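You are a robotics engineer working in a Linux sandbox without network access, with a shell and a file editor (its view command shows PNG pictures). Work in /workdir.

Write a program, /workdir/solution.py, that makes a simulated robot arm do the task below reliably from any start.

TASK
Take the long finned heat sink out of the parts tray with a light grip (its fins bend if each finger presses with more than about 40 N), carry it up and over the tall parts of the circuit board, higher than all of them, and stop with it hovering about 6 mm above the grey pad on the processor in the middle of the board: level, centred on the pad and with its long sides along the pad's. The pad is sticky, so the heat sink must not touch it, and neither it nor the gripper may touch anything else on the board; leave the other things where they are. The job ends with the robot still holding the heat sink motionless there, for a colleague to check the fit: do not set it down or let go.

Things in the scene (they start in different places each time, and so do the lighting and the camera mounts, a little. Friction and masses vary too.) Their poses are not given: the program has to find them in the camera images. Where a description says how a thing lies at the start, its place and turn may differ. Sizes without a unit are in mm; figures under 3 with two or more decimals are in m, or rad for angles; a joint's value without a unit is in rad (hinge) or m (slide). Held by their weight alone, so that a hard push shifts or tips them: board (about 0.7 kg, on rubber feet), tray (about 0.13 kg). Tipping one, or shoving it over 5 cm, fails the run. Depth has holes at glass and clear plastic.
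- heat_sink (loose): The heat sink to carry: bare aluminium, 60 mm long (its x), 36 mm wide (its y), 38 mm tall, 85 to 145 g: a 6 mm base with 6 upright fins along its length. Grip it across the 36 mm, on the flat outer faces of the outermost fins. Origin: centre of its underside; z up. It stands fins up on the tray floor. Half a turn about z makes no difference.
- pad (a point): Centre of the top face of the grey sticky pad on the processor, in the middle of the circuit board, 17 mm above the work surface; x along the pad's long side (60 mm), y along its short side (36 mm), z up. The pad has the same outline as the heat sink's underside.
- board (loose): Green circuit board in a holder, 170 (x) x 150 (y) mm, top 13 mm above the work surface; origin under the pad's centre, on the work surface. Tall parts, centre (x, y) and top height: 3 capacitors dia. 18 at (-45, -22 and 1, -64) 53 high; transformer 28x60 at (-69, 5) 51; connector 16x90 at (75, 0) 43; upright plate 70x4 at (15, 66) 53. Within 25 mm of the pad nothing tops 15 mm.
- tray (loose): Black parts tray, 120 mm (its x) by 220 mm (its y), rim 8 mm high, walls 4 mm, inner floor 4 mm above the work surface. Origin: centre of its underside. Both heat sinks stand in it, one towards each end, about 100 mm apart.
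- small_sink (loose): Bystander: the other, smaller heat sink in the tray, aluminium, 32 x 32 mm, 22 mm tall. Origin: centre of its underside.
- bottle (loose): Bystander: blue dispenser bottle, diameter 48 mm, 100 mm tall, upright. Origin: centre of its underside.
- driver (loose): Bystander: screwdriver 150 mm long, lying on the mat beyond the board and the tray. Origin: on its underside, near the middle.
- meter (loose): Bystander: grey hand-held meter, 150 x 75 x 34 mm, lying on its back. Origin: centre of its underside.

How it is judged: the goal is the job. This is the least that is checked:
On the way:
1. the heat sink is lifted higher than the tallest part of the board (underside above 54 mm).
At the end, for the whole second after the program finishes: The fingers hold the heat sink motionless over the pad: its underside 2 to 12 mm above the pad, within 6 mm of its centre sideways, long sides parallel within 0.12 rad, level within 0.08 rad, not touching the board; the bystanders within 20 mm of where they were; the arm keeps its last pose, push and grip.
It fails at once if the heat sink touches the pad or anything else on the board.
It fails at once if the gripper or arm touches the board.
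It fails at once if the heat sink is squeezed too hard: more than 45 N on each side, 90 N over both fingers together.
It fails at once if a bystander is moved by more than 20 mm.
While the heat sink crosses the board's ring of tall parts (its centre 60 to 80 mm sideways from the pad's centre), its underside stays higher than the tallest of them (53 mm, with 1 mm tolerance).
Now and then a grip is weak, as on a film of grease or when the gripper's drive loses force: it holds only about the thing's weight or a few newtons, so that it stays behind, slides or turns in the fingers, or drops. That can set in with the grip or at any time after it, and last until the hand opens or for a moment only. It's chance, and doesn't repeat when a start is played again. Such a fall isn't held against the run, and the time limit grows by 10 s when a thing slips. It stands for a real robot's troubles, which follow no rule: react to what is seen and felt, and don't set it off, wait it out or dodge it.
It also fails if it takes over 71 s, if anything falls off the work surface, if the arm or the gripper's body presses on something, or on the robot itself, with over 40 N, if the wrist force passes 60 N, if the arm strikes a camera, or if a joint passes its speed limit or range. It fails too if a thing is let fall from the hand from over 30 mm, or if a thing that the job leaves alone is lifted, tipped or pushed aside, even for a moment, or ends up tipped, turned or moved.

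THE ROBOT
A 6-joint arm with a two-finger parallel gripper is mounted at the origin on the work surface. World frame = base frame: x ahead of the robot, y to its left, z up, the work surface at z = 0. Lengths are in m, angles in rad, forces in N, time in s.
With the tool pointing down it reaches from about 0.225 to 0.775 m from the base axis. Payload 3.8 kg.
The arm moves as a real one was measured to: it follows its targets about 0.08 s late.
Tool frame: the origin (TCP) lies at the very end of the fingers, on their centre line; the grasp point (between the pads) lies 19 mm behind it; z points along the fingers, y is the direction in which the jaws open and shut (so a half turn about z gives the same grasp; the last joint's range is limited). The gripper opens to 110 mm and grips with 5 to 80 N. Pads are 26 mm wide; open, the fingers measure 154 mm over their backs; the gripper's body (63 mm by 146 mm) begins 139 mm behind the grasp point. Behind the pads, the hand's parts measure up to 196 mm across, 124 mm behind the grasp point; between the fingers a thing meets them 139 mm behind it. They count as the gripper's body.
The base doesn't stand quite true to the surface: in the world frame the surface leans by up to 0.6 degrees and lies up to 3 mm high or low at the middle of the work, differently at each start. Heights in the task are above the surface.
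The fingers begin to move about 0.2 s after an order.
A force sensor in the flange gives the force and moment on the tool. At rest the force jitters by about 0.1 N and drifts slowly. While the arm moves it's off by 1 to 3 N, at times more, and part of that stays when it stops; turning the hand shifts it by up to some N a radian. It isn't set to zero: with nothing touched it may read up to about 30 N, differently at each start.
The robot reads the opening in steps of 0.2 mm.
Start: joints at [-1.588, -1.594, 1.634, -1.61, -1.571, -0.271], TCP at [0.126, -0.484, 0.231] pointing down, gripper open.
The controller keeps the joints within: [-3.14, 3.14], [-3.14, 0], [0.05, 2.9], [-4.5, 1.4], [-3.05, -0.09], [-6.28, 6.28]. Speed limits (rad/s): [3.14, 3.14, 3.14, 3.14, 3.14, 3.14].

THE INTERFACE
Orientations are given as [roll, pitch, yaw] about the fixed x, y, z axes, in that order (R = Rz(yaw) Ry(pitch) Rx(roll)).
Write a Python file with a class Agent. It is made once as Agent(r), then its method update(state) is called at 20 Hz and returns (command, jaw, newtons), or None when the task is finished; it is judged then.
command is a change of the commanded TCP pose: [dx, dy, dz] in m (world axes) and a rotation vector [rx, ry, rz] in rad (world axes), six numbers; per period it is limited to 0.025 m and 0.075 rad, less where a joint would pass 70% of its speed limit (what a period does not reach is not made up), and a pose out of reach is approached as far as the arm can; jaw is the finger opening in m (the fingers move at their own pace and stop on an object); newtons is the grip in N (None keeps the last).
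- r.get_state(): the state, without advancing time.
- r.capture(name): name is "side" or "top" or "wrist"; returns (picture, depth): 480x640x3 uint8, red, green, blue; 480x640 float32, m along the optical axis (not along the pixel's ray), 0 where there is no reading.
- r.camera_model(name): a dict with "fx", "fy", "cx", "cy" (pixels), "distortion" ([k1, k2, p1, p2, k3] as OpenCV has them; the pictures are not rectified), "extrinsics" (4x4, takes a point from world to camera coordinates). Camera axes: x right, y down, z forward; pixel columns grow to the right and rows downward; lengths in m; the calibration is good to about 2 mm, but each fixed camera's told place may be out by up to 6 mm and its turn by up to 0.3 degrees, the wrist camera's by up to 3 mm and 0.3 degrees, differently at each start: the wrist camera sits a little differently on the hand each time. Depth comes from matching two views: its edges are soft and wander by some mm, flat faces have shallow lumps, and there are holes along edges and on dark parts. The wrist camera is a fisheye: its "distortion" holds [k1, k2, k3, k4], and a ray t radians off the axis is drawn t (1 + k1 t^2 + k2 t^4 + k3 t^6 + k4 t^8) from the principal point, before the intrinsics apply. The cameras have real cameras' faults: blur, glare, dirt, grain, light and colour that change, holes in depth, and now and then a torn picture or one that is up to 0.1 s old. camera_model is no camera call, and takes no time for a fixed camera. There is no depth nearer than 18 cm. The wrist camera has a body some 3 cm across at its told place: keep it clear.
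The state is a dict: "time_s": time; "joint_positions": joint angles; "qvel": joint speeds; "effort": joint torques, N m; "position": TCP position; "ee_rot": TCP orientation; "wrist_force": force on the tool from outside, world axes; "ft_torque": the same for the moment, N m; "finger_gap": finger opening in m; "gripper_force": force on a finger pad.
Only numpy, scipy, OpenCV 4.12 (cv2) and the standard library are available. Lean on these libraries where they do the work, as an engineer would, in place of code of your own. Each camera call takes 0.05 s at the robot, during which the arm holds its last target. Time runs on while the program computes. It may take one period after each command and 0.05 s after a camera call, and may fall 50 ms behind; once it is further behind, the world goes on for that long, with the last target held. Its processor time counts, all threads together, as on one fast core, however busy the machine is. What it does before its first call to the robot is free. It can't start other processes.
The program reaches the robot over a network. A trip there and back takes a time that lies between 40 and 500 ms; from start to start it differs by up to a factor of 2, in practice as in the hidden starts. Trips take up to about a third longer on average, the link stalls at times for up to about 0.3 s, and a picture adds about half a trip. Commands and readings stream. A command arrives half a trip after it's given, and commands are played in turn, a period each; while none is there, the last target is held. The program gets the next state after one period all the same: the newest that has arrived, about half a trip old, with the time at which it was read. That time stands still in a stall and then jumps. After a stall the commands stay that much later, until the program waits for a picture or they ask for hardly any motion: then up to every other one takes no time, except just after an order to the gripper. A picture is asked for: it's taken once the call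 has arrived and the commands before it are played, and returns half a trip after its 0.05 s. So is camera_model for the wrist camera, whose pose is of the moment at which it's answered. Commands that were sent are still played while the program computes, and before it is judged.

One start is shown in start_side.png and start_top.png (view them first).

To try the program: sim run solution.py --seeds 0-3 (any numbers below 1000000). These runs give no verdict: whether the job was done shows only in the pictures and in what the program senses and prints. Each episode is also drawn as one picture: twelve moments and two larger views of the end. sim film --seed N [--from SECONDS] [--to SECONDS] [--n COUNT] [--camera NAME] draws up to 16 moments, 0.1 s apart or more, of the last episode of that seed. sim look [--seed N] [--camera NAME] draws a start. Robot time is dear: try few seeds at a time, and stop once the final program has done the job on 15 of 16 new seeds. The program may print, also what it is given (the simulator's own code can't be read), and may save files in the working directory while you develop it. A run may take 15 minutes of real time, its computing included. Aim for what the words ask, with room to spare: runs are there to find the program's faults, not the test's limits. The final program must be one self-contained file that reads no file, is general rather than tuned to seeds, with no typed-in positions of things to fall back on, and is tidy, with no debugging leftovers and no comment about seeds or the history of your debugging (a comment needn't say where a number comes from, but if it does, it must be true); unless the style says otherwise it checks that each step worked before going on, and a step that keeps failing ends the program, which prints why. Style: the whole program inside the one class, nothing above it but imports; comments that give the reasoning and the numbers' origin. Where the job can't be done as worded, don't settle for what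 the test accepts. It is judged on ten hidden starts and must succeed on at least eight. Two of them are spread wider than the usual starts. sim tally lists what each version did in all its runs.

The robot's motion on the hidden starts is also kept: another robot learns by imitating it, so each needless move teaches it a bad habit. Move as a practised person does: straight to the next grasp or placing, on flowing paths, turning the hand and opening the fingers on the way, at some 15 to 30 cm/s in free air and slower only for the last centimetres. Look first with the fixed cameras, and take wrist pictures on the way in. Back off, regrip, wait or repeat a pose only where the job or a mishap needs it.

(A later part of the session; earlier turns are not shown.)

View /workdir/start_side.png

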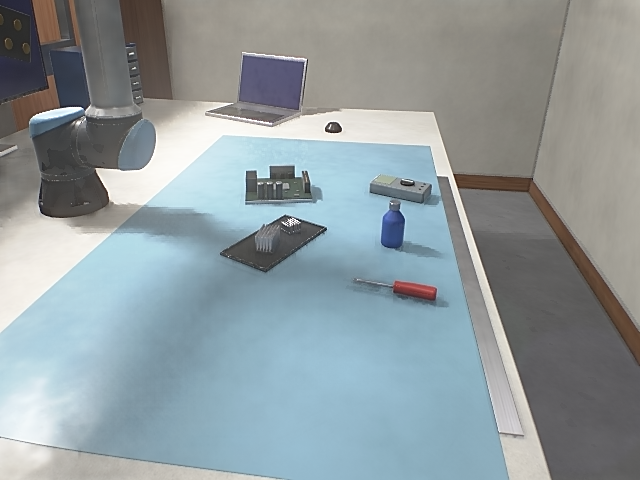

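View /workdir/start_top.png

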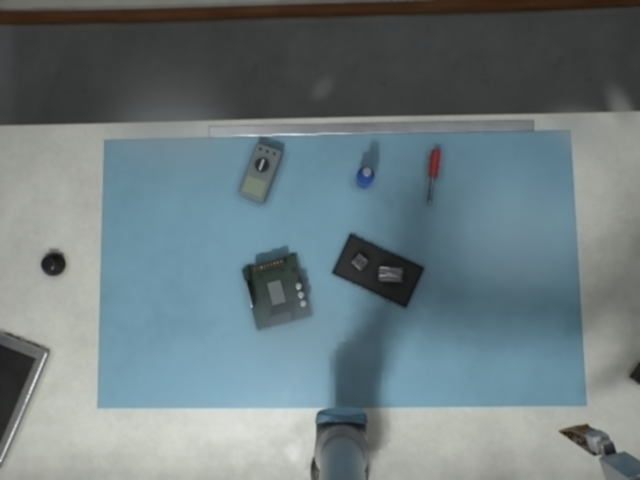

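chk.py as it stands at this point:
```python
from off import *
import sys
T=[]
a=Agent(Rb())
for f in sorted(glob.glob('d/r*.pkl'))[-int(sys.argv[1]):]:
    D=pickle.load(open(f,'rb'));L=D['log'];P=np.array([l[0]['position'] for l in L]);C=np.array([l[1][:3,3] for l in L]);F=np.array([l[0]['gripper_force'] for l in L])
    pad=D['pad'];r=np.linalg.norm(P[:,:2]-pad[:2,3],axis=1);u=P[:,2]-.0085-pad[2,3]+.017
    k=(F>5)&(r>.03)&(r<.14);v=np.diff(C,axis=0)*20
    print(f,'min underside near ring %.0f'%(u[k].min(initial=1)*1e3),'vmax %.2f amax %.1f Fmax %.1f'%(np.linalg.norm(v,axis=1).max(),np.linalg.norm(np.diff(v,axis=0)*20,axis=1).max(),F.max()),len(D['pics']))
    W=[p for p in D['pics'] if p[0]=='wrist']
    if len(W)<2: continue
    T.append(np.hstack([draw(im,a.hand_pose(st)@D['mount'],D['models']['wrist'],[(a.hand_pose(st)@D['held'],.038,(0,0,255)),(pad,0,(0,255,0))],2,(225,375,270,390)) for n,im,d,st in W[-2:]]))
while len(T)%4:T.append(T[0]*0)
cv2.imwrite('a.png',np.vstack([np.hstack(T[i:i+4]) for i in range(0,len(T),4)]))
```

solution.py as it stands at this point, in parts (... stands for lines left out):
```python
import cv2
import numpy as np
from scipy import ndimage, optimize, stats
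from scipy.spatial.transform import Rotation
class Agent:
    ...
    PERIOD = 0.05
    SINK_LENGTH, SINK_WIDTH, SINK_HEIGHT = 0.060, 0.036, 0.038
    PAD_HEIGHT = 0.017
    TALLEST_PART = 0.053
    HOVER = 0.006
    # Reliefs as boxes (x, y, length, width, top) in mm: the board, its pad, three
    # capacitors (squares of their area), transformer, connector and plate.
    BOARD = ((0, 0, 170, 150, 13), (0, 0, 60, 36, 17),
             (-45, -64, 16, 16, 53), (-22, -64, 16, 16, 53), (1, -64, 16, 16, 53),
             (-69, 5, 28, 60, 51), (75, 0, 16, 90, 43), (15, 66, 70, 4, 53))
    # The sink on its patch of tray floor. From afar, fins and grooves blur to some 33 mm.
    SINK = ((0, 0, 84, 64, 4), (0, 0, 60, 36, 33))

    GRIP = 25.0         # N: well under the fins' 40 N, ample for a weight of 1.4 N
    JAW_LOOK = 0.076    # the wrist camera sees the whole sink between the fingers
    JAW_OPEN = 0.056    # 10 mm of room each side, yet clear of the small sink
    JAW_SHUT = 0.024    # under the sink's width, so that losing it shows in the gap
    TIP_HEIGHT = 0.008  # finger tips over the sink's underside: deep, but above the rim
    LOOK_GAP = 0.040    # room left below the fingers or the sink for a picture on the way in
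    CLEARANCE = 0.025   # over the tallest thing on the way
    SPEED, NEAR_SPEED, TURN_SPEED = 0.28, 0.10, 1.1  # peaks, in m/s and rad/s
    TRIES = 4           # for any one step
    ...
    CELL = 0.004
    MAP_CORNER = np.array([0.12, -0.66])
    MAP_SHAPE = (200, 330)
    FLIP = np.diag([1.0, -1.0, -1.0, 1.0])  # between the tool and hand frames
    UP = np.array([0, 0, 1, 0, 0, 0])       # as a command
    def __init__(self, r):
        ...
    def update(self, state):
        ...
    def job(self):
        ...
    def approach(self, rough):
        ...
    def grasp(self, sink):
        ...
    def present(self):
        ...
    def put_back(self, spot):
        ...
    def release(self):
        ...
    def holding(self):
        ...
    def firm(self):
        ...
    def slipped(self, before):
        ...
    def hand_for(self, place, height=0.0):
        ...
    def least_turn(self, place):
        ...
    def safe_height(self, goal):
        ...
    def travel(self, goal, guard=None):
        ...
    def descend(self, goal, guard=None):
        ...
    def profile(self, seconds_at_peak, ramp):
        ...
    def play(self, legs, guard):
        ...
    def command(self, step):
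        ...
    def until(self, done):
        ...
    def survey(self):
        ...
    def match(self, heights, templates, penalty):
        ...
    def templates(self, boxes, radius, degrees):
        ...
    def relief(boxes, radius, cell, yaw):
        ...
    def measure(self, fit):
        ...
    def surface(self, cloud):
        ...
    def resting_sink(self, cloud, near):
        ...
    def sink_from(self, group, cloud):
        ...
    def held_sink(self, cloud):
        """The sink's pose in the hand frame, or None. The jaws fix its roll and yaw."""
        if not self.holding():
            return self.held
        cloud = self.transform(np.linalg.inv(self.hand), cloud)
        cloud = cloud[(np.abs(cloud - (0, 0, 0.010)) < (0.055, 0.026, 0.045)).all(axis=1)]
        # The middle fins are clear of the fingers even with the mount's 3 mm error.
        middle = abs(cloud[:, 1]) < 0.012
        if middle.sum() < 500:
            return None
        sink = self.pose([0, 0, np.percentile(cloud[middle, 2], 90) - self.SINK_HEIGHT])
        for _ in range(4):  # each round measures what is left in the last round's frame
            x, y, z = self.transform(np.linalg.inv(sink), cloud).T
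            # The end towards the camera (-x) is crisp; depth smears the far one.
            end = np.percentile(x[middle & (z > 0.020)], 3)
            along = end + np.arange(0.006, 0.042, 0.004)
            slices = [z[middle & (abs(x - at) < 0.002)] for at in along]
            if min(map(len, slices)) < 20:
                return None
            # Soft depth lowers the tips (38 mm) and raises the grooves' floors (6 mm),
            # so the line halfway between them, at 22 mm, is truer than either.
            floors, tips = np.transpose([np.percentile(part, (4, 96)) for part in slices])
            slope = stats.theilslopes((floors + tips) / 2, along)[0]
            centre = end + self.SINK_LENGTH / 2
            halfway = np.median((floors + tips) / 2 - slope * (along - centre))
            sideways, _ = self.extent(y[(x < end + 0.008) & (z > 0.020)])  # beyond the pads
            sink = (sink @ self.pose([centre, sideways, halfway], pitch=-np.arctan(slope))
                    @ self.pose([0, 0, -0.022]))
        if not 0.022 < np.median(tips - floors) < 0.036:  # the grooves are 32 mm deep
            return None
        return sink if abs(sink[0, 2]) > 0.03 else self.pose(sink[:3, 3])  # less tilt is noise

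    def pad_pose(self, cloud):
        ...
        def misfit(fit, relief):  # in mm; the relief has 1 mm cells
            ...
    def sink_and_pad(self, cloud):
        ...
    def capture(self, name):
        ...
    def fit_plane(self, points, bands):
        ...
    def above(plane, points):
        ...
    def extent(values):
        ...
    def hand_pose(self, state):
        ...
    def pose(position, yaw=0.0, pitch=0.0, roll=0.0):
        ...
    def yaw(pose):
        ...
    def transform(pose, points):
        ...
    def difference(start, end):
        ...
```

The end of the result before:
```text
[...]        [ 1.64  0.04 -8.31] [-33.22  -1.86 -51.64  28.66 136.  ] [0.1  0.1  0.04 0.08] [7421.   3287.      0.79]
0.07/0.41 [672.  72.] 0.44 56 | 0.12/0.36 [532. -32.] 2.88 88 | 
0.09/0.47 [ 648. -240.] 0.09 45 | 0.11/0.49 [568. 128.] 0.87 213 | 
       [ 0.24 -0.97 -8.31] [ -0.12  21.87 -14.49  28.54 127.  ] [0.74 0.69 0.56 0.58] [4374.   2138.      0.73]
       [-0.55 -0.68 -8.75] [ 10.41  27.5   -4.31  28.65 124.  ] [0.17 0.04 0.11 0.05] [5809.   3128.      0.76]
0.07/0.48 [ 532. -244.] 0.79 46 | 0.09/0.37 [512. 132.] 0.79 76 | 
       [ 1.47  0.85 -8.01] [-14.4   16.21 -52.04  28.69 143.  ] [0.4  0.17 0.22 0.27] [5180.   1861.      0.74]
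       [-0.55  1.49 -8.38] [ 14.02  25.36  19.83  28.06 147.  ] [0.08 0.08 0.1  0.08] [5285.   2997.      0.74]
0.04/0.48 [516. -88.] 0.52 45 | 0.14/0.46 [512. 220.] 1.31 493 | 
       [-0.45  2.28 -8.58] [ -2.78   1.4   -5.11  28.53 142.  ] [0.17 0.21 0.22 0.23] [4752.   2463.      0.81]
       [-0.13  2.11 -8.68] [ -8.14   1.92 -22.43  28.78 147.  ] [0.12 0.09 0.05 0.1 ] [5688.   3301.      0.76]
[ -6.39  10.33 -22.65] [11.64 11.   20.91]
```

```bash
cd /workdir; cat > ed.py <<'E'
s=open('solution.py').read()
def rep(a,b):
    global s
    assert s.count(a)==1,a
    s=s.replace(a,b)
rep("some 33 mm","some 36 mm");rep("60, 36, 33)","60, 36, 36)")
rep("            slope = stats.theilslopes((floors + tips) / 2, along)[0]\n","            slope = stats.theilslopes(0.7 * tips + 0.3 * floors, along)[0]  # floors are noisier\n")
open('solution.py','w').write(s)
E
python3 ed.py; python3 st.py | grep -v '^    ' | cut -d'|' -f2; cat solution.py tail.py > dev.py; for s in 103 106; do sim run dev.py --seeds $s; done
for p in "drop 9" "force 10"; do set -- $p; (cat solution.py tail.py inj.py; echo "MODE='$1'") > t_$1.py; echo == $1; sim run t_$1.py --seeds $2; done; python3 chk.py 4
```

```bash
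cd /workdir; cat solution.py
```

```text
 0.18/0.38 [ 472. -236.] 0.09 115 
 0.09/0.47 [ 596. -264.] 2.97 112 
 0.08/0.45 [648. 196.] 1.57 487 
 0.08/0.48 [564. 236.] 0.0 116 
 0.15/0.39 [576. 152.] 0.17 112 
 0.17/0.59 [492. 128.] 0.17 493 
 0.08/0.34 [ 672. -196.] 1.75 102 
 0.18/0.49 [484. 100.] 1.75 479 
 0.08/0.45 [648. 196.] 1.57 487 
 0.18/0.38 [ 472. -236.] 0.09 115 
 0.09/0.47 [ 596. -264.] 2.97 112 
 0.15/0.39 [576. 152.] 0.17 112 
 0.15/0.43 [ 552. -104.] 2.62 277 
 0.19/0.53 [536. 104.] 1.4 109 
 0.10/0.37 [ 536. -272.] 2.88 100 
 0.09/0.52 [648.   0.] 2.18 94 
 0.15/0.39 [532. -32.] 2.88 88 
 0.15/0.52 [568. 128.] 0.96 213 
 0.11/0.41 [512. 132.] 0.79 76 
 0.18/0.49 [512. 220.] 1.31 493 
[  0.26  10.44 -23.02] [10.88 11.24 22.31]
seed 103: ran (12.73 s, 0.76 s of it while the program computed)
  peaks (forces smoothed over 0.04 s; joint_speed as a share of its limit): {'wrist_N': 2.3, 'joint_speed': 0.18}
  printed:
      match 0.07 [608.  96.] 0.96
      match 0.10 [ 536. -272.] 2.88
      t 4.45 rest [ 528.8 -282.5    1.     0.     0.  2810. ]
      t 6.24 gap/force (36.6, 0) [ 528.8 -282.5    9. ]
      t 6.31 gap/force (34.6, 25) [ 528.8 -282.5    9. ]
      t 9.38 held [ 0.4  0.8 -7.7  0.   0.   0. ]
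          pad [605.7  78.5  15.2   0.    0.  937.3] hand z 86.0
      t 11.15 held [ 0.   0.9 -7.8  0.   0.   0. ]
          pad [606.1  78.9  15.3   0.    0.  939.1] hand z 29.0
    Holding the heat sink 5.9 mm above the pad, 0.2 mm from its centre.
    d/r1799216826447654947.pkl
seed 103 drawn, picture: /workdir/pics/film_31_103.png
1 run
seed 106: ran (12.02 s, 0.71 s of it while the program computed)
  peaks (forces smoothed over 0.04 s; joint_speed as a share of its limit): {'wrist_N': 3.8, 'joint_speed': 0.29}
  printed:
      match 0.07 [672.  72.] 0.44
      match 0.15 [532. -32.] 2.88
      t 4.77 rest [ 527.   -26.4    6.1    0.     0.  2635.4]
      t 6.42 gap/force (39.0, 0) [527.  -26.4  14.1]
      t 6.47 gap/force (34.4, 25) [527.  -26.4  14.1]
      t 8.91 held [ 0.6 -0.5 -8.2  0.   0.   0. ]
          pad [666.2  76.3  21.    0.    0.  487.5] hand z 88.0
      t 10.50 held [ 0.7 -0.2 -8.2  0.   0.   0. ]
          pad [666.7  76.5  20.8   0.    0.  481.9] hand z 35.2
    Holding the heat sink 6.2 mm above the pad, 0.7 mm from its centre.
    d/r1799216834415655152.pkl
seed 106 drawn, picture: /workdir/pics/film_32_106.png
1 run
== drop
seed 9: ran (27.75 s, 0.73 s of it while the program computed)
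  peaks (forces smoothed over 0.04 s; joint_speed as a share of its limit): {'wrist_N': 2.48, 'joint_speed': 0.35}
  printed:
      match 0.07 [472. 296.] 0.79
      match 0.08 [ 672. -196.] 1.75
      t 4.56 rest [ 660.  -189.7    5.8    0.     0.  1693. ]
      t 6.11 gap/force (39.0, 0) [ 660.  -189.7   13.8]
      t 6.16 gap/force (34.4, 25) [ 660.  -189.7   13.8]
      t 7.72 gap/force (35.9, 2) [595.9 -23.7  79.1]
      t 7.77 gap/force (37.3, 0) [591.  -11.   79.1]
      t 7.81 gap/force (37.7, 0) [586.9  -0.3  79.1]
      t 7.85 gap/force (37.8, 0) [582.7  10.3  79.1]
    The grip is not sound: putting the heat sink back to grip it afresh.
      t 7.90 gap/force (38.0, 0) [577.8  23.1  79.1]
      t 8.01 gap/force (36.5, 0) [567.1  50.8  79.1]
      t 8.07 gap/force (27.9, 0) [561.6  65.   79.1]
      t 8.12 gap/force (25.3, 0) [557.6  75.2  79.2]
      t 8.16 gap/force (24.6, 0) [555.   81.8  79.2]
      t 8.21 gap/force (24.3, 0) [552.8  87.4  79.2]
    The heat sink has left the fingers: looking for it.
      t 9.22 rest [ 595.3   29.5    1.7    0.     0.  1012.3]
      t 11.07 gap/force (34.4, 25) [595.3  29.5   9.7]
      t 13.64 held [ 2.7  0.7 -8.9  0.   0.   0. ]
          pad [466.3 292.8  18.3   0.    0.  842.9] hand z 79.0
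      t 15.04 held [  -7.9    0.1  -12.3    0.  -805.8    0. ]
          pad [466.2 292.9  18.3   0.    0.  842.9] hand z 33.2
    The grip is not sound: putting the heat sink back to grip it afresh.
      t 18.67 held [ 2.   0.2 -8.9  0.   0.   0. ]
      t 21.32 gap/force (39.0, 0) [ 660.1 -189.7   13.9]
      t 21.36 gap/force (34.4, 25) [ 660.1 -189.7   13.9]
      t 24.73 held [ 0.5  0.7 -8.8  0.   0.   0. ]
          pad [466.4 292.8  18.3   0.    0.  843.4] hand z 87.4
      t 26.25 held [ 0.2  0.2 -8.8  0.   0.   0. ]
          pad [466.2 293.   18.3   0.    0.  844.1] hand z 33.1
    Holding the heat sink 6.0 mm above the pad, 0.8 mm from its centre.
    d/r1799216854978131516.pkl
seed 9 drawn, picture: /workdir/pics/film_33_9.png
1 run
== force
seed 10: ran (23.94 s, 0.8 s of it while the program computed)
  peaks (forces smoothed over 0.04 s; joint_speed as a share of its limit): {'wrist_N': 2.6, 'joint_speed': 0.25}
  printed:
      match 0.06 [ 516. -204.] 0.17
      match 0.18 [484. 100.] 1.75
      t 5.20 rest [ 482.9  104.2    6.     0.     0.  1640.6]
      t 7.00 gap/force (34.6, 25) [482.9 104.2  14. ]
      t 7.22 gap/force (35.6, 7) [482.9 104.2  14. ]
      t 7.27 gap/force (35.8, 3) [482.8 104.2  14. ]
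    The grip is not sound: putting the heat sink back to grip it afresh.
      t 7.72 gap/force (35.6, 3) [482.8 104.2  29.2]
      t 7.77 gap/force (35.4, 3) [483.  104.2  34. ]
      t 7.81 gap/force (35.3, 3) [483.  104.2  36.9]
      t 8.47 held [ 0.  0. -8.  0.  0.  0.]
      t 7.86 gap/force (35.1, 3) [483.1 104.2  39.1]
      t 8.52 gap/force (24.1, 0) [482.9 104.2  54. ]
    The heat sink has left the fingers: looking for it.
      t 9.87 rest [ 486.8  105.     5.9    0.     0.  1623.2]
      t 11.62 gap/force (34.6, 25) [486.9 105.   13.9]
      t 12.92 gap/force (34.6, 2) [491.9  51.8  85.6]
    The grip is not sound: putting the heat sink back to grip it afresh.
      t 13.28 gap/force (34.6, 25) [499.6 -30.1  85.5]
      t 15.44 held [-0.2 -3.  -8.5  0.   0.   0. ]
      t 17.74 gap/force (34.6, 25) [483.  104.2  14.1]
      t 20.70 held [-0.6 -2.8 -8.5  0.   0.   0. ]
          pad [ 520.2 -204.7   18.1    0.     0.   121.4] hand z 85.7
      t 22.38 held [-0.5 -3.2 -8.7  0.   0.   0. ]
          pad [ 520.1 -204.9   18.     0.     0.   121.8] hand z 32.6
    Holding the heat sink 5.9 mm above the pad, 0.2 mm from its centre.
    d/r1799216877634861886.pkl
seed 10 drawn, picture: /workdir/pics/film_34_10.png
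1 run
d/r1799216826447654947.pkl min underside near ring 79 vmax 0.28 amax 1.3 Fmax 25.0 4
d/r1799216834415655152.pkl min underside near ring 76 vmax 0.28 amax 1.1 Fmax 25.0 4
d/r1799216854978131516.pkl min underside near ring 69 vmax 0.28 amax 1.3 Fmax 25.0 8
d/r1799216877634861886.pkl min underside near ring 76 vmax 0.27 amax 1.1 Fmax 25.1 7
```

```text
import cv2
import numpy as np
from scipy import ndimage, optimize, stats
from scipy.spatial.transform import Rotation


class Agent:
    """Takes the long heat sink from the tray and holds it just above the pad.

    The top camera finds sink and board roughly. A wrist picture on the way in
    fixes the grasp; another above the pad shows the held sink and the board
    together, so the camera mount's error cancels out of the last move. All
    measuring is done on depth, as bare aluminium changes its look with the light.

    The job is a generator that yields one command a period. Poses are 4x4
    matrices in m. The "hand" frame is the tool frame turned half about its x, so
    that its z points up as the sink's and the pad's do.
    """

    # From the task's description.
    PERIOD = 0.05
    SINK_LENGTH, SINK_WIDTH, SINK_HEIGHT = 0.060, 0.036, 0.038
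    PAD_HEIGHT = 0.017
    TALLEST_PART = 0.053
    HOVER = 0.006
    # Reliefs as boxes (x, y, length, width, top) in mm: the board, its pad, three
    # capacitors (squares of their area), transformer, connector and plate.
    BOARD = ((0, 0, 170, 150, 13), (0, 0, 60, 36, 17),
             (-45, -64, 16, 16, 53), (-22, -64, 16, 16, 53), (1, -64, 16, 16, 53),
             (-69, 5, 28, 60, 51), (75, 0, 16, 90, 43), (15, 66, 70, 4, 53))
    # The sink on its patch of tray floor. From afar, fins and grooves blur to some 36 mm.
    SINK = ((0, 0, 84, 64, 4), (0, 0, 60, 36, 36))

    GRIP = 25.0         # N: well under the fins' 40 N, ample for a weight of 1.4 N
    JAW_LOOK = 0.076    # the wrist camera sees the whole sink between the fingers
    JAW_OPEN = 0.056    # 10 mm of room each side, yet clear of the small sink
    JAW_SHUT = 0.024    # under the sink's width, so that losing it shows in the gap
    TIP_HEIGHT = 0.008  # finger tips over the sink's underside: deep, but above the rim
    LOOK_GAP = 0.040    # room left below the fingers or the sink for a picture on the way in
    CLEARANCE = 0.025   # over the tallest thing on the way
    SPEED, NEAR_SPEED, TURN_SPEED = 0.28, 0.10, 1.1  # peaks, in m/s and rad/s
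    TRIES = 4           # for any one step

    # The top camera's height map covers the arm's reach ahead of the base, in
    # cells a little larger than that camera's pixels.
    CELL = 0.004
    MAP_CORNER = np.array([0.12, -0.66])
    MAP_SHAPE = (200, 330)
    FLIP = np.diag([1.0, -1.0, -1.0, 1.0])  # between the tool and hand frames
    UP = np.array([0, 0, 1, 0, 0, 0])       # as a command

    def __init__(self, r):
        cv2.setNumThreads(1)  # the time of all threads is counted
        self.r = r
        self.board_templates = self.templates(self.BOARD, 0.120, 360)
        self.sink_templates = self.templates(self.SINK, 0.060, 180)
        relief = self.relief(self.BOARD, 0.150, 0.001, 0.0)
        self.board_reliefs = [(blur, ndimage.gaussian_filter(relief, blur)) for blur in (10, 4, 1.5)]
        self.rays = {}
        self.script = self.job()

    def update(self, state):
        self.state = state
        try:
            return next(self.script), self.jaw, self.GRIP
        except StopIteration:
            return None
        except RuntimeError as reason:
            print(f"Giving up: {reason}.")
            return None

    # ------------------------------------------------------------------ the job

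    def job(self):
        self.hand = self.hand_pose(self.state)  # the pose last commanded
        self.jaw = self.state["finger_gap"]
        self.models = {name: self.r.camera_model(name) for name in ("top", "wrist")}
        self.mount = np.linalg.inv(self.models["wrist"]["extrinsics"] @ self.hand)
        sink, self.pad = self.survey()
        sink = tray_spot = yield from self.approach(sink)
        for _ in range(self.TRIES):
            yield from self.grasp(sink)
            if (yield from self.present()):
                return
            if (self.hand @ self.held)[2, 3] < sink[2, 3] + 0.002:
                print("The grip gave way before the lift: gripping again.")
                yield from self.release()
            elif self.holding():
                print("The grip is not sound: putting the heat sink back to grip it afresh.")
                sink = tray_spot
                yield from self.put_back(sink)
            if self.lost_at is not None:
                print("The heat sink has left the fingers: looking for it.")
                below = self.pose([*self.lost_at[:2, 3], tray_spot[2, 3]], self.yaw(self.lost_at))
                sink = yield from self.approach(below)
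        raise RuntimeError("no grip brought the heat sink soundly to the pad")

    def approach(self, rough):
        """Flies to above the sink, setting the fingers on the way, and measures it."""
        self.jaw = self.JAW_LOOK
        # The fingers hide the side away from the camera: if need be, look there too.
        for shift in (0.0, 0.08):
            offset = self.pose([shift, 0, self.SINK_HEIGHT + self.LOOK_GAP])
            yield from self.travel(self.least_turn(rough) @ offset)
            sink = yield from self.measure(lambda cloud: self.resting_sink(cloud, rough[:2, 3]))
            if sink is not None:
                return sink
        raise RuntimeError("no heat sink is seen standing fins up with room for the fingers")

    def grasp(self, sink):
        self.held = self.pose([0, 0, -self.TIP_HEIGHT])  # the sink in the hand frame
        self.lost_at = None
        self.jaw = self.JAW_OPEN
        yield from self.descend(self.hand_for(sink))
        for _ in range(self.TRIES):
            self.jaw = self.JAW_SHUT
            if (yield from self.until(self.firm)):
                return
            print("The fingers do not press as they should: gripping again.")
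            yield from self.release()
        raise RuntimeError("the fingers get no firm grip on the heat sink")

    def present(self):
        """Carries the sink to its hover over the pad. False if the grip fails."""
        above = self.hand_for(self.pad, self.TALLEST_PART + self.CLEARANCE - self.PAD_HEIGHT)
        if not (yield from self.travel(above, self.firm)):
            return False
        for _ in range(self.TRIES):
            seen = yield from self.measure(self.sink_and_pad)
            if seen is None:
                print("The held heat sink and the board are not both recognised.")
                return False
            before = self.held
            self.held, self.pad = seen
            if not self.firm() or self.slipped(before):
                return False
            goal = self.hand_for(self.pad, self.HOVER)
            error = self.difference(goal @ self.held, self.hand @ self.held)
            # Under half of what the task allows, and above the measuring noise.
            if (np.hypot(*error[:2]) < 0.0025 and abs(error[2]) < 0.0012
                    and np.linalg.norm(error[3:]) < 0.035):
                print(f"Holding the heat sink {(self.HOVER + error[2]) * 1e3:.1f} mm above "
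                      f"the pad, {np.hypot(*error[:2]) * 1e3:.1f} mm from its centre.")
                return True
            if not (yield from self.descend(goal, self.firm)):
                return False
        raise RuntimeError("the heat sink does not settle over the pad")

    def put_back(self, spot):
        """Stands the sink on a spot and lets go: a weak grip may last until the hand opens."""
        if not (yield from self.travel(self.hand_for(spot, self.LOOK_GAP), self.holding)):
            return
        held = yield from self.measure(self.held_sink)  # it may have slid further
        if held is None:
            raise RuntimeError("the heat sink hangs so askew that it cannot be set down")
        self.held = held
        # Aiming 1 mm high keeps it from being pressed into the tray.
        if (yield from self.descend(self.hand_for(spot, 0.001), self.holding)):
            yield from self.release()

    def release(self):
        self.jaw = self.JAW_OPEN
        if not (yield from self.until(lambda: self.state["finger_gap"] > self.JAW_OPEN - 0.005)):
            raise RuntimeError("the fingers do not open")

    def holding(self):
        """Whether the sink keeps the fingers apart; notes where that ended."""
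        there = abs(self.state["finger_gap"] - self.SINK_WIDTH) < 0.005
        if there:
            self.lost_at = None
        elif self.lost_at is None:
            self.lost_at = self.hand_pose(self.state)
        return there

    def firm(self):
        return self.holding() and self.state["gripper_force"] > self.GRIP / 2

    def slipped(self, before):
        """Whether the sink has sunk or tilted in the fingers by more than measuring noise."""
        change = self.difference(before, self.held)
        return abs(change[2]) > 0.0025 or abs(change[4]) > 0.06

    # ------------------------------------------------------------------- motion

    def hand_for(self, place, height=0.0):
        """The hand pose that brings the held sink to a height above a place."""
        return self.least_turn(place) @ self.pose([0, 0, height]) @ np.linalg.inv(self.held)

    def least_turn(self, place):
        """The place or its half turn, whichever the hand is nearer to."""
        return place if place[:3, 0] @ self.hand[:3, 0] >= 0 else place @ self.pose([0, 0, 0], np.pi)

    def safe_height(self, goal):
        """A height for the hand that clears the board's parts and anything taller on the way."""
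        way = np.linspace(self.hand[:2, 3], goal[:2, 3], 40)
        # The fingers reach 60 mm to each side at JAW_LOOK; the rest is for the map's error.
        near = np.linalg.norm(self.tall[:, None, :2] - way, axis=2).min(axis=1) < 0.080
        tallest = self.tall[near, 2].max(initial=self.TALLEST_PART)
        load = -self.held[2, 3] if self.jaw == self.JAW_SHUT else 0.0
        return self.pad[2, 3] - self.PAD_HEIGHT + tallest + self.CLEARANCE + load

    def travel(self, goal, guard=None):
        """A move through free air: up, across and down as needed, with rounded corners."""
        change = self.difference(self.hand, goal)
        across = self.profile(max(np.linalg.norm(change[:3]) / self.SPEED,
                                  np.linalg.norm(change[3:]) / self.TURN_SPEED), 0.55)
        stays_local = np.hypot(*change[:2]) < 0.02
        fall = 0.0 if stays_local else max(0.0, self.safe_height(goal) - goal[2, 3])
        if fall < 0.010:  # CLEARANCE can spare this much
            fall = 0.0
        rise = change[2] + fall
        up = across
        if rise > 0.005 and not stays_local:
            up = self.profile(rise / self.SPEED, 0.5)
            across = np.r_[np.zeros(len(up) // 2), across]
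        legs = [(across, change * [1, 1, 0, 1, 1, 1]), (up, rise * self.UP)]
        if fall:
            down = np.r_[np.zeros(max(0, len(across) - 6)), self.profile(fall / self.SPEED, 0.7)]
            legs.append((down, -fall * self.UP))
        return (yield from self.play(legs, guard))

    def descend(self, goal, guard=None):
        """The last centimetres: is lined up by halfway down."""
        change = self.difference(self.hand, goal)
        across = self.profile(max(np.hypot(*change[:2]) / self.NEAR_SPEED,
                                  np.linalg.norm(change[3:]) / self.TURN_SPEED), 0.25)
        down = self.profile(abs(change[2]) / self.NEAR_SPEED, 0.35)
        down = np.r_[np.zeros(max(0, len(across) - len(down) // 2)), down]
        legs = [(across, change * [1, 1, 0, 1, 1, 1]), (down, change[2] * self.UP)]
        return (yield from self.play(legs, guard))

    def profile(self, seconds_at_peak, ramp):
        """Each period's share of a move: a steady speed, eased in and out."""
        # A short move never reaches the peak speed, but speeds up no harder.
        ramp = np.clip(np.sqrt(seconds_at_peak * ramp), self.PERIOD, ramp)
        steady = np.ones(int(np.ceil(max(seconds_at_peak, ramp) / self.PERIOD)))
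        shares = np.convolve(steady, np.hanning(round(ramp / self.PERIOD) + 2)[1:-1])
        return shares / shares.sum()

    def play(self, legs, guard):
        """Streams overlapping legs. If the guard fails, brakes in 0.2 s and returns False."""
        steps = np.zeros((max(len(shares) for shares, _ in legs), 6))
        for shares, change in legs:
            steps[:len(shares)] += np.outer(shares, change)
        for step in steps:
            if guard and not guard():
                for share in (0.8, 0.6, 0.4, 0.2):
                    yield self.command(step * share)
                return False
            yield self.command(step)
        return True

    def command(self, step):
        self.hand[:3, 3] += step[:3]
        self.hand[:3, :3] = Rotation.from_rotvec(step[3:]).as_matrix() @ self.hand[:3, :3]
        return step

    def until(self, done):
        """Holds still until done, at most 1.6 s: the slowest trip, a stall and the fingers."""
        for _ in range(round(1.6 / self.PERIOD)):
            yield np.zeros(6)
            if done():
                return True
        return False

    # --------------------------------------------------------------- top camera

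    def survey(self):
        """Rough poses of sink and pad, by matching their reliefs to a height map."""
        to_world = np.linalg.inv(self.models["top"]["extrinsics"])
        for _ in range(self.TRIES):
            points, colours = self.capture("top")
            cloud = self.transform(to_world, points)
            cells = np.rint((cloud[:, :2] - self.MAP_CORNER) / self.CELL).astype(int)
            inside = ((cells >= 0) & (cells < self.MAP_SHAPE)).all(axis=1)
            # Leave out the floor beyond the bench, and the robot's own hand and arm.
            inside &= (cloud[:, 2] > -0.03) & (cloud[:, 2] < 0.15)
            inside &= np.linalg.norm(cloud[:, :2], axis=1) > 0.22
            inside &= np.linalg.norm(cloud[:, :2] - self.hand[:2, 3], axis=1) > 0.15
            cloud, cells = cloud[inside], np.ravel_multi_index(cells[inside].T, self.MAP_SHAPE)
            surface = self.fit_plane(cloud[::7], (0.02, 0.01, 0.007))
            count, heights, blue = (
                ndimage.gaussian_filter(
                    np.bincount(cells, w, np.prod(self.MAP_SHAPE)).reshape(self.MAP_SHAPE), 0.7)
                for w in (np.ones(len(cloud)), self.above(surface, cloud), colours[inside, 2]))
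            heights, blue = np.float32([heights, blue] / (count + 1e-3))
            xy = self.MAP_CORNER + np.moveaxis(np.indices(self.MAP_SHAPE), 0, -1) * self.CELL
            self.tall = np.dstack([xy, heights])[heights > 0.065]  # taller than the board

            board_misfit, board_xy, board_yaw = self.match(heights, self.board_templates, 0)
            # The transformer and the screwdriver's handle are much like the sink in size,
            # so blank the board and count it against a place if no black tray surrounds it.
            local = (xy - board_xy) @ self.pose([0, 0, 0], board_yaw)[:2, :2]
            on_board = (np.abs(local) < (0.095, 0.085)).all(axis=2)
            heights[on_board] = 0
            dark = (blue < 0.7 * np.median(blue)) & ~on_board
            off_tray = 0.3 * (1 - ndimage.uniform_filter(np.float32(dark), round(0.090 / self.CELL)))
            sink_misfit, sink_xy, sink_yaw = self.match(heights, self.sink_templates, off_tray)
            if board_misfit < 0.3 and sink_misfit < 0.6:  # 0 is perfect, bare mat 1 or more
                return (self.pose([*sink_xy, surface @ [*sink_xy, 1] + 0.004], sink_yaw),
                        self.pose([*board_xy, surface @ [*board_xy, 1] + self.PAD_HEIGHT], board_yaw))
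        raise RuntimeError("the top camera does not show both the board and the heat sink")

    def match(self, heights, templates, penalty):
        """Misfit, centre and yaw of the template that fits a height map best."""
        found = []
        for yaw, template in templates:
            # Only its own outline counts: other things may stand right beside it.
            misfit = cv2.matchTemplate(heights, template, cv2.TM_SQDIFF, mask=np.uint8(template > 2e-4))
            misfit = np.pad(misfit / np.sum(template ** 2), len(template) // 2,
                            constant_values=np.inf) + penalty
            cell = np.unravel_index(np.argmin(misfit), misfit.shape)
            found.append((misfit[cell], self.MAP_CORNER + np.multiply(cell, self.CELL), yaw))
        return min(found, key=lambda fit: fit[0])

    def templates(self, boxes, radius, degrees):
        """A relief at every 5 degrees of yaw, softened as the camera's depth is."""
        return [(yaw, ndimage.gaussian_filter(self.relief(boxes, radius, self.CELL, yaw), 1))
                for yaw in np.radians(np.arange(0, degrees, 5))]

    @staticmethod
    def relief(boxes, radius, cell, yaw):
        """Square height map, centred on the origin, of boxes turned by a yaw."""
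        n = round(radius / cell)
        u, v = np.mgrid[-n:n + 1, -n:n + 1] * (cell * 1e3)
        x, y = u * np.cos(yaw) + v * np.sin(yaw), v * np.cos(yaw) - u * np.sin(yaw)
        heights = np.zeros(x.shape, np.float32)
        for cx, cy, length, width, top in boxes:
            heights[(abs(x - cx) <= length / 2) & (abs(y - cy) <= width / 2)] = top / 1e3
        return heights

    # ------------------------------------------------------------- wrist camera

    def measure(self, fit):
        """Takes wrist pictures until fit makes sense of one's points (world frame), or None."""
        for _ in range(self.TRIES):
            for _ in range(3):  # the arm lags 0.08 s and a picture may be 0.1 s old
                yield np.zeros(6)
            points, _ = self.capture("wrist")
            self.state = self.r.get_state()
            if np.abs(self.state["qvel"]).max() > 0.03:
                continue  # a reading from before the stop is not the picture's pose
            self.hand = self.hand_pose(self.state)
            result = fit(self.transform(self.hand @ self.mount, points))
            if result is not None:
                return result
        return None

    def surface(self, cloud):
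        """The mat's plane around the hand; the last bands shut out the 4 mm tray floor."""
        cloud = cloud[::7]
        near = np.linalg.norm(cloud[:, :2] - self.hand[:2, 3], axis=1) < 0.3
        return self.fit_plane(cloud[near & (abs(cloud[:, 2]) < 0.012)],
                              (0.008, 0.004, 0.0025, 0.002, 0.0015))

    def resting_sink(self, cloud, near):
        """Pose of the sink standing near a place, or None."""
        surface = self.surface(cloud)
        reach = 0.18  # a sink that falls on the move skids on
        cloud = cloud[(np.abs(cloud[:, :2] - near) < reach).all(axis=1)]
        high = cloud[self.above(surface, cloud) > 0.030]  # the small sink ends at 26 mm
        # Group them on a 2 mm grid, closing the grooves between the fins and
        # dropping the thin trails of points that depth leaves behind edges.
        cells = tuple(((high[:, :2] - near + reach) / 0.002).astype(int).T)
        grid = np.zeros((int(reach / 0.001) + 2,) * 2, bool)
        grid[cells] = True
        grid = ndimage.binary_opening(ndimage.binary_closing(grid, np.ones((4, 4))), np.ones((6, 6)))
        labels, count = ndimage.label(ndimage.binary_dilation(grid, iterations=2))
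        groups = [high[labels[cells] == label] for label in range(1, count + 1)]
        for group in sorted(groups, key=lambda g: np.linalg.norm(g[:, :2].mean(axis=0) - near)):
            sink = self.sink_from(group, cloud)
            if sink is not None:
                return sink
        return None

    def sink_from(self, group, cloud):
        """The sink's pose if a group of points is the top of its fins, else None."""
        top = np.percentile(group[:, 2], 95)
        tips = group[group[:, 2] > top - 0.010]
        # The tightest rectangle round the tips gives the yaw.
        yaws = np.radians(np.arange(270))
        centres, sizes = self.extent(tips[:, :2] @ [np.cos(yaws), np.sin(yaws)])
        lengths, widths = sizes[:180], sizes[90:]
        best = np.argmin(np.where(lengths >= widths, lengths * widths, np.inf))
        if max(abs(lengths[best] - self.SINK_LENGTH), abs(widths[best] - self.SINK_WIDTH)) > 0.008:
            return None
        sink = self.pose([0, 0, 0], yaws[best]) @ self.pose([centres[best], centres[best + 90], 0])
        x, y, z = self.transform(np.linalg.inv(sink), cloud).T
        # Fins up, the camera sees down into the grooves; a flat face has none.
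        if np.mean(z[(abs(x) < 0.024) & (abs(y) < 0.012)] < top - 0.005) < 0.3:
            return None
        # From this far the thin tips read about 4 mm low (measured), so the floor beside
        # the sink tells its height better, unless it is propped up on something.
        sink[2, 3] = top + 0.004 - self.SINK_HEIGHT
        beside = z[(abs(x) < 0.040) & (abs(y) > 0.023) & (abs(y) < 0.040)]
        if len(beside) > 50 and abs(np.median(beside) - sink[2, 3]) < 0.004:
            sink[2, 3] = np.median(beside)
        # After a fall it may stand so near something that a finger would land on that.
        under_fingers = (abs(x) < 0.014) & (abs(abs(y) - self.JAW_OPEN / 2 - 0.004) < 0.004)
        if np.sum(z[under_fingers] > sink[2, 3] + self.TIP_HEIGHT + 0.004) > 60:
            return None
        return sink

    def held_sink(self, cloud):
        """The sink's pose in the hand frame, or None. The jaws fix its roll and yaw."""
        if not self.holding():
            return self.held
        cloud = self.transform(np.linalg.inv(self.hand), cloud)
        cloud = cloud[(np.abs(cloud - (0, 0, 0.010)) < (0.055, 0.026, 0.045)).all(axis=1)]
        # The middle fins are clear of the fingers even with the mount's 3 mm error.
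        middle = abs(cloud[:, 1]) < 0.012
        if middle.sum() < 500:
            return None
        sink = self.pose([0, 0, np.percentile(cloud[middle, 2], 90) - self.SINK_HEIGHT])
        for _ in range(4):  # each round measures what is left in the last round's frame
            x, y, z = self.transform(np.linalg.inv(sink), cloud).T
            # The end towards the camera (-x) is crisp; depth smears the far one.
            end = np.percentile(x[middle & (z > 0.020)], 3)
            along = end + np.arange(0.006, 0.042, 0.004)
            slices = [z[middle & (abs(x - at) < 0.002)] for at in along]
            if min(map(len, slices)) < 20:
                return None
            # Soft depth lowers the tips (38 mm) and raises the grooves' floors (6 mm),
            # so the line halfway between them, at 22 mm, is truer than either.
            floors, tips = np.transpose([np.percentile(part, (4, 96)) for part in slices])
            slope = stats.theilslopes(0.7 * tips + 0.3 * floors, along)[0]  # floors are noisier
            centre = end + self.SINK_LENGTH / 2
            halfway = np.median((floors + tips) / 2 - slope * (along - centre))
            sideways, _ = self.extent(y[(x < end + 0.008) & (z > 0.020)])  # beyond the pads
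            sink = (sink @ self.pose([centre, sideways, halfway], pitch=-np.arctan(slope))
                    @ self.pose([0, 0, -0.022]))
        if not 0.022 < np.median(tips - floors) < 0.036:  # the grooves are 32 mm deep
            return None
        return sink if abs(sink[0, 2]) > 0.03 else self.pose(sink[:3, 3])  # less tilt is noise

    def pad_pose(self, cloud):
        """The pad's pose, or None. The sink hides most of it, so fit the whole board."""
        surface = self.surface(cloud)
        cloud = cloud[np.linalg.norm(cloud[:, :2] - self.pad[:2, 3], axis=1) < 0.125][::5]
        heights = self.above(surface, cloud)
        # Leave out hand and sink, and the trails of points below their edges.
        local = self.transform(np.linalg.inv(self.hand), cloud)
        keep = (heights < 0.057) & ~(np.abs(local[:, :2]) < (0.040, 0.045)).all(axis=1)
        cloud, heights = cloud[keep], heights[keep]
        if len(cloud) < 500:
            return None

        def misfit(fit, relief):  # in mm; the relief has 1 mm cells
            xy = (cloud[:, :2] - fit[:2]) @ self.pose([0, 0, 0], fit[2])[:2, :2]
            model = ndimage.map_coordinates(relief, xy.T * 1e3 + len(relief) // 2, float, order=1)
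            return (model - heights) * 1e3

        fit = np.r_[self.pad[:2, 3], self.yaw(self.pad)]
        for blur, relief in self.board_reliefs:  # soft edges pull from afar, sharp ones place it
            result = optimize.least_squares(misfit, fit, args=(relief,), loss="soft_l1", f_scale=blur,
                                            x_scale=(1, 1, 12), ftol=1e-4, max_nfev=20)
            fit = result.x
        left = result.fun[heights > 0.008] / 1e3
        if len(left) < 200 or np.mean(np.abs(left) < 0.004) < 0.5:
            return None
        # What is left over is the board's own height against the mat's plane.
        height = surface @ [*fit[:2], 1] + self.PAD_HEIGHT - np.median(left[np.abs(left) < 0.004])
        return self.pose([*fit[:2], height], fit[2])

    def sink_and_pad(self, cloud):
        if not self.holding():
            return self.held, self.pad
        held, pad = self.held_sink(cloud), self.pad_pose(cloud)
        return None if held is None or pad is None else (held, pad)

    # ----------------------------------------------------------------- geometry

    def capture(self, name):
        """A camera's depth picture as points in that camera's frame, and their colours."""
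        picture, depth = self.r.capture(name)
        if name not in self.rays:
            model = self.models[name]
            matrix = np.array([[model["fx"], 0, model["cx"]], [0, model["fy"], model["cy"]], [0, 0, 1]])
            pixels = np.dstack(np.indices(depth.shape, np.float32)[::-1]).reshape(-1, 1, 2)
            lens = cv2.fisheye if name == "wrist" else cv2
            xy = lens.undistortPoints(pixels, matrix, np.asarray(model["distortion"]))
            self.rays[name] = np.dstack([xy.reshape(*depth.shape, 2), np.ones_like(depth)])
        rays = self.rays[name]
        points = rays * depth[..., None]
        good = (depth > 0) & (np.hypot(rays[..., 0], rays[..., 1]) < 1.2)  # not the fisheye's rim
        if name == "wrist" and self.jaw == self.JAW_LOOK:
            # The empty fingers' soft edges trail false points all the way down to the
            # tray. Drop the fingers (partly too near for a reading) with a margin.
            fingers = (depth > 0) & (points @ self.mount[2, :3] + self.mount[2, 3] > -0.010)
            too_near = cv2.morphologyEx(np.uint8(depth == 0), cv2.MORPH_OPEN, np.ones((21, 21)))
            good &= cv2.dilate(fingers | too_near, np.ones((7, 7))) == 0
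        return points[good], picture[good]

    def fit_plane(self, points, bands):
        """The plane z = a x + b y + c through most points, refitted in narrowing bands."""
        plane = np.array([0, 0, np.median(points[:, 2]) if len(points) else 0.0])
        for band in bands:
            on = points[np.abs(self.above(plane, points)) < band]
            plane = np.linalg.lstsq(np.c_[on[:, :2], np.ones(len(on))], on[:, 2], rcond=None)[0]
        return plane

    @staticmethod
    def above(plane, points):
        return points[:, 2] - points[:, :2] @ plane[:2] - plane[2]

    @staticmethod
    def extent(values):
        """Middle and size of an even spread; the outer 2% each side may be strays."""
        low, high = np.percentile(values, (2, 98), axis=0)
        return (low + high) / 2, (high - low) / 0.96

    def hand_pose(self, state):
        roll, pitch, yaw = state["ee_rot"]
        return self.pose(state["position"], yaw, pitch, roll) @ self.FLIP

    @staticmethod
    def pose(position, yaw=0.0, pitch=0.0, roll=0.0):
        matrix = np.eye(4)
        matrix[:3, :3] = Rotation.from_euler("xyz", [roll, pitch, yaw]).as_matrix()
        matrix[:3, 3] = position
        return matrix

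    @staticmethod
    def yaw(pose):
        return np.arctan2(pose[1, 0], pose[0, 0])

    @staticmethod
    def transform(pose, points):
        return points @ pose[:3, :3].T + pose[:3, 3]

    @staticmethod
    def difference(start, end):
        """Shift and rotation vector that take one pose to another."""
        turn = Rotation.from_matrix(end[:3, :3] @ start[:3, :3].T)
        return np.r_[end[:3, 3] - start[:3, 3], turn.as_rotvec()]
```

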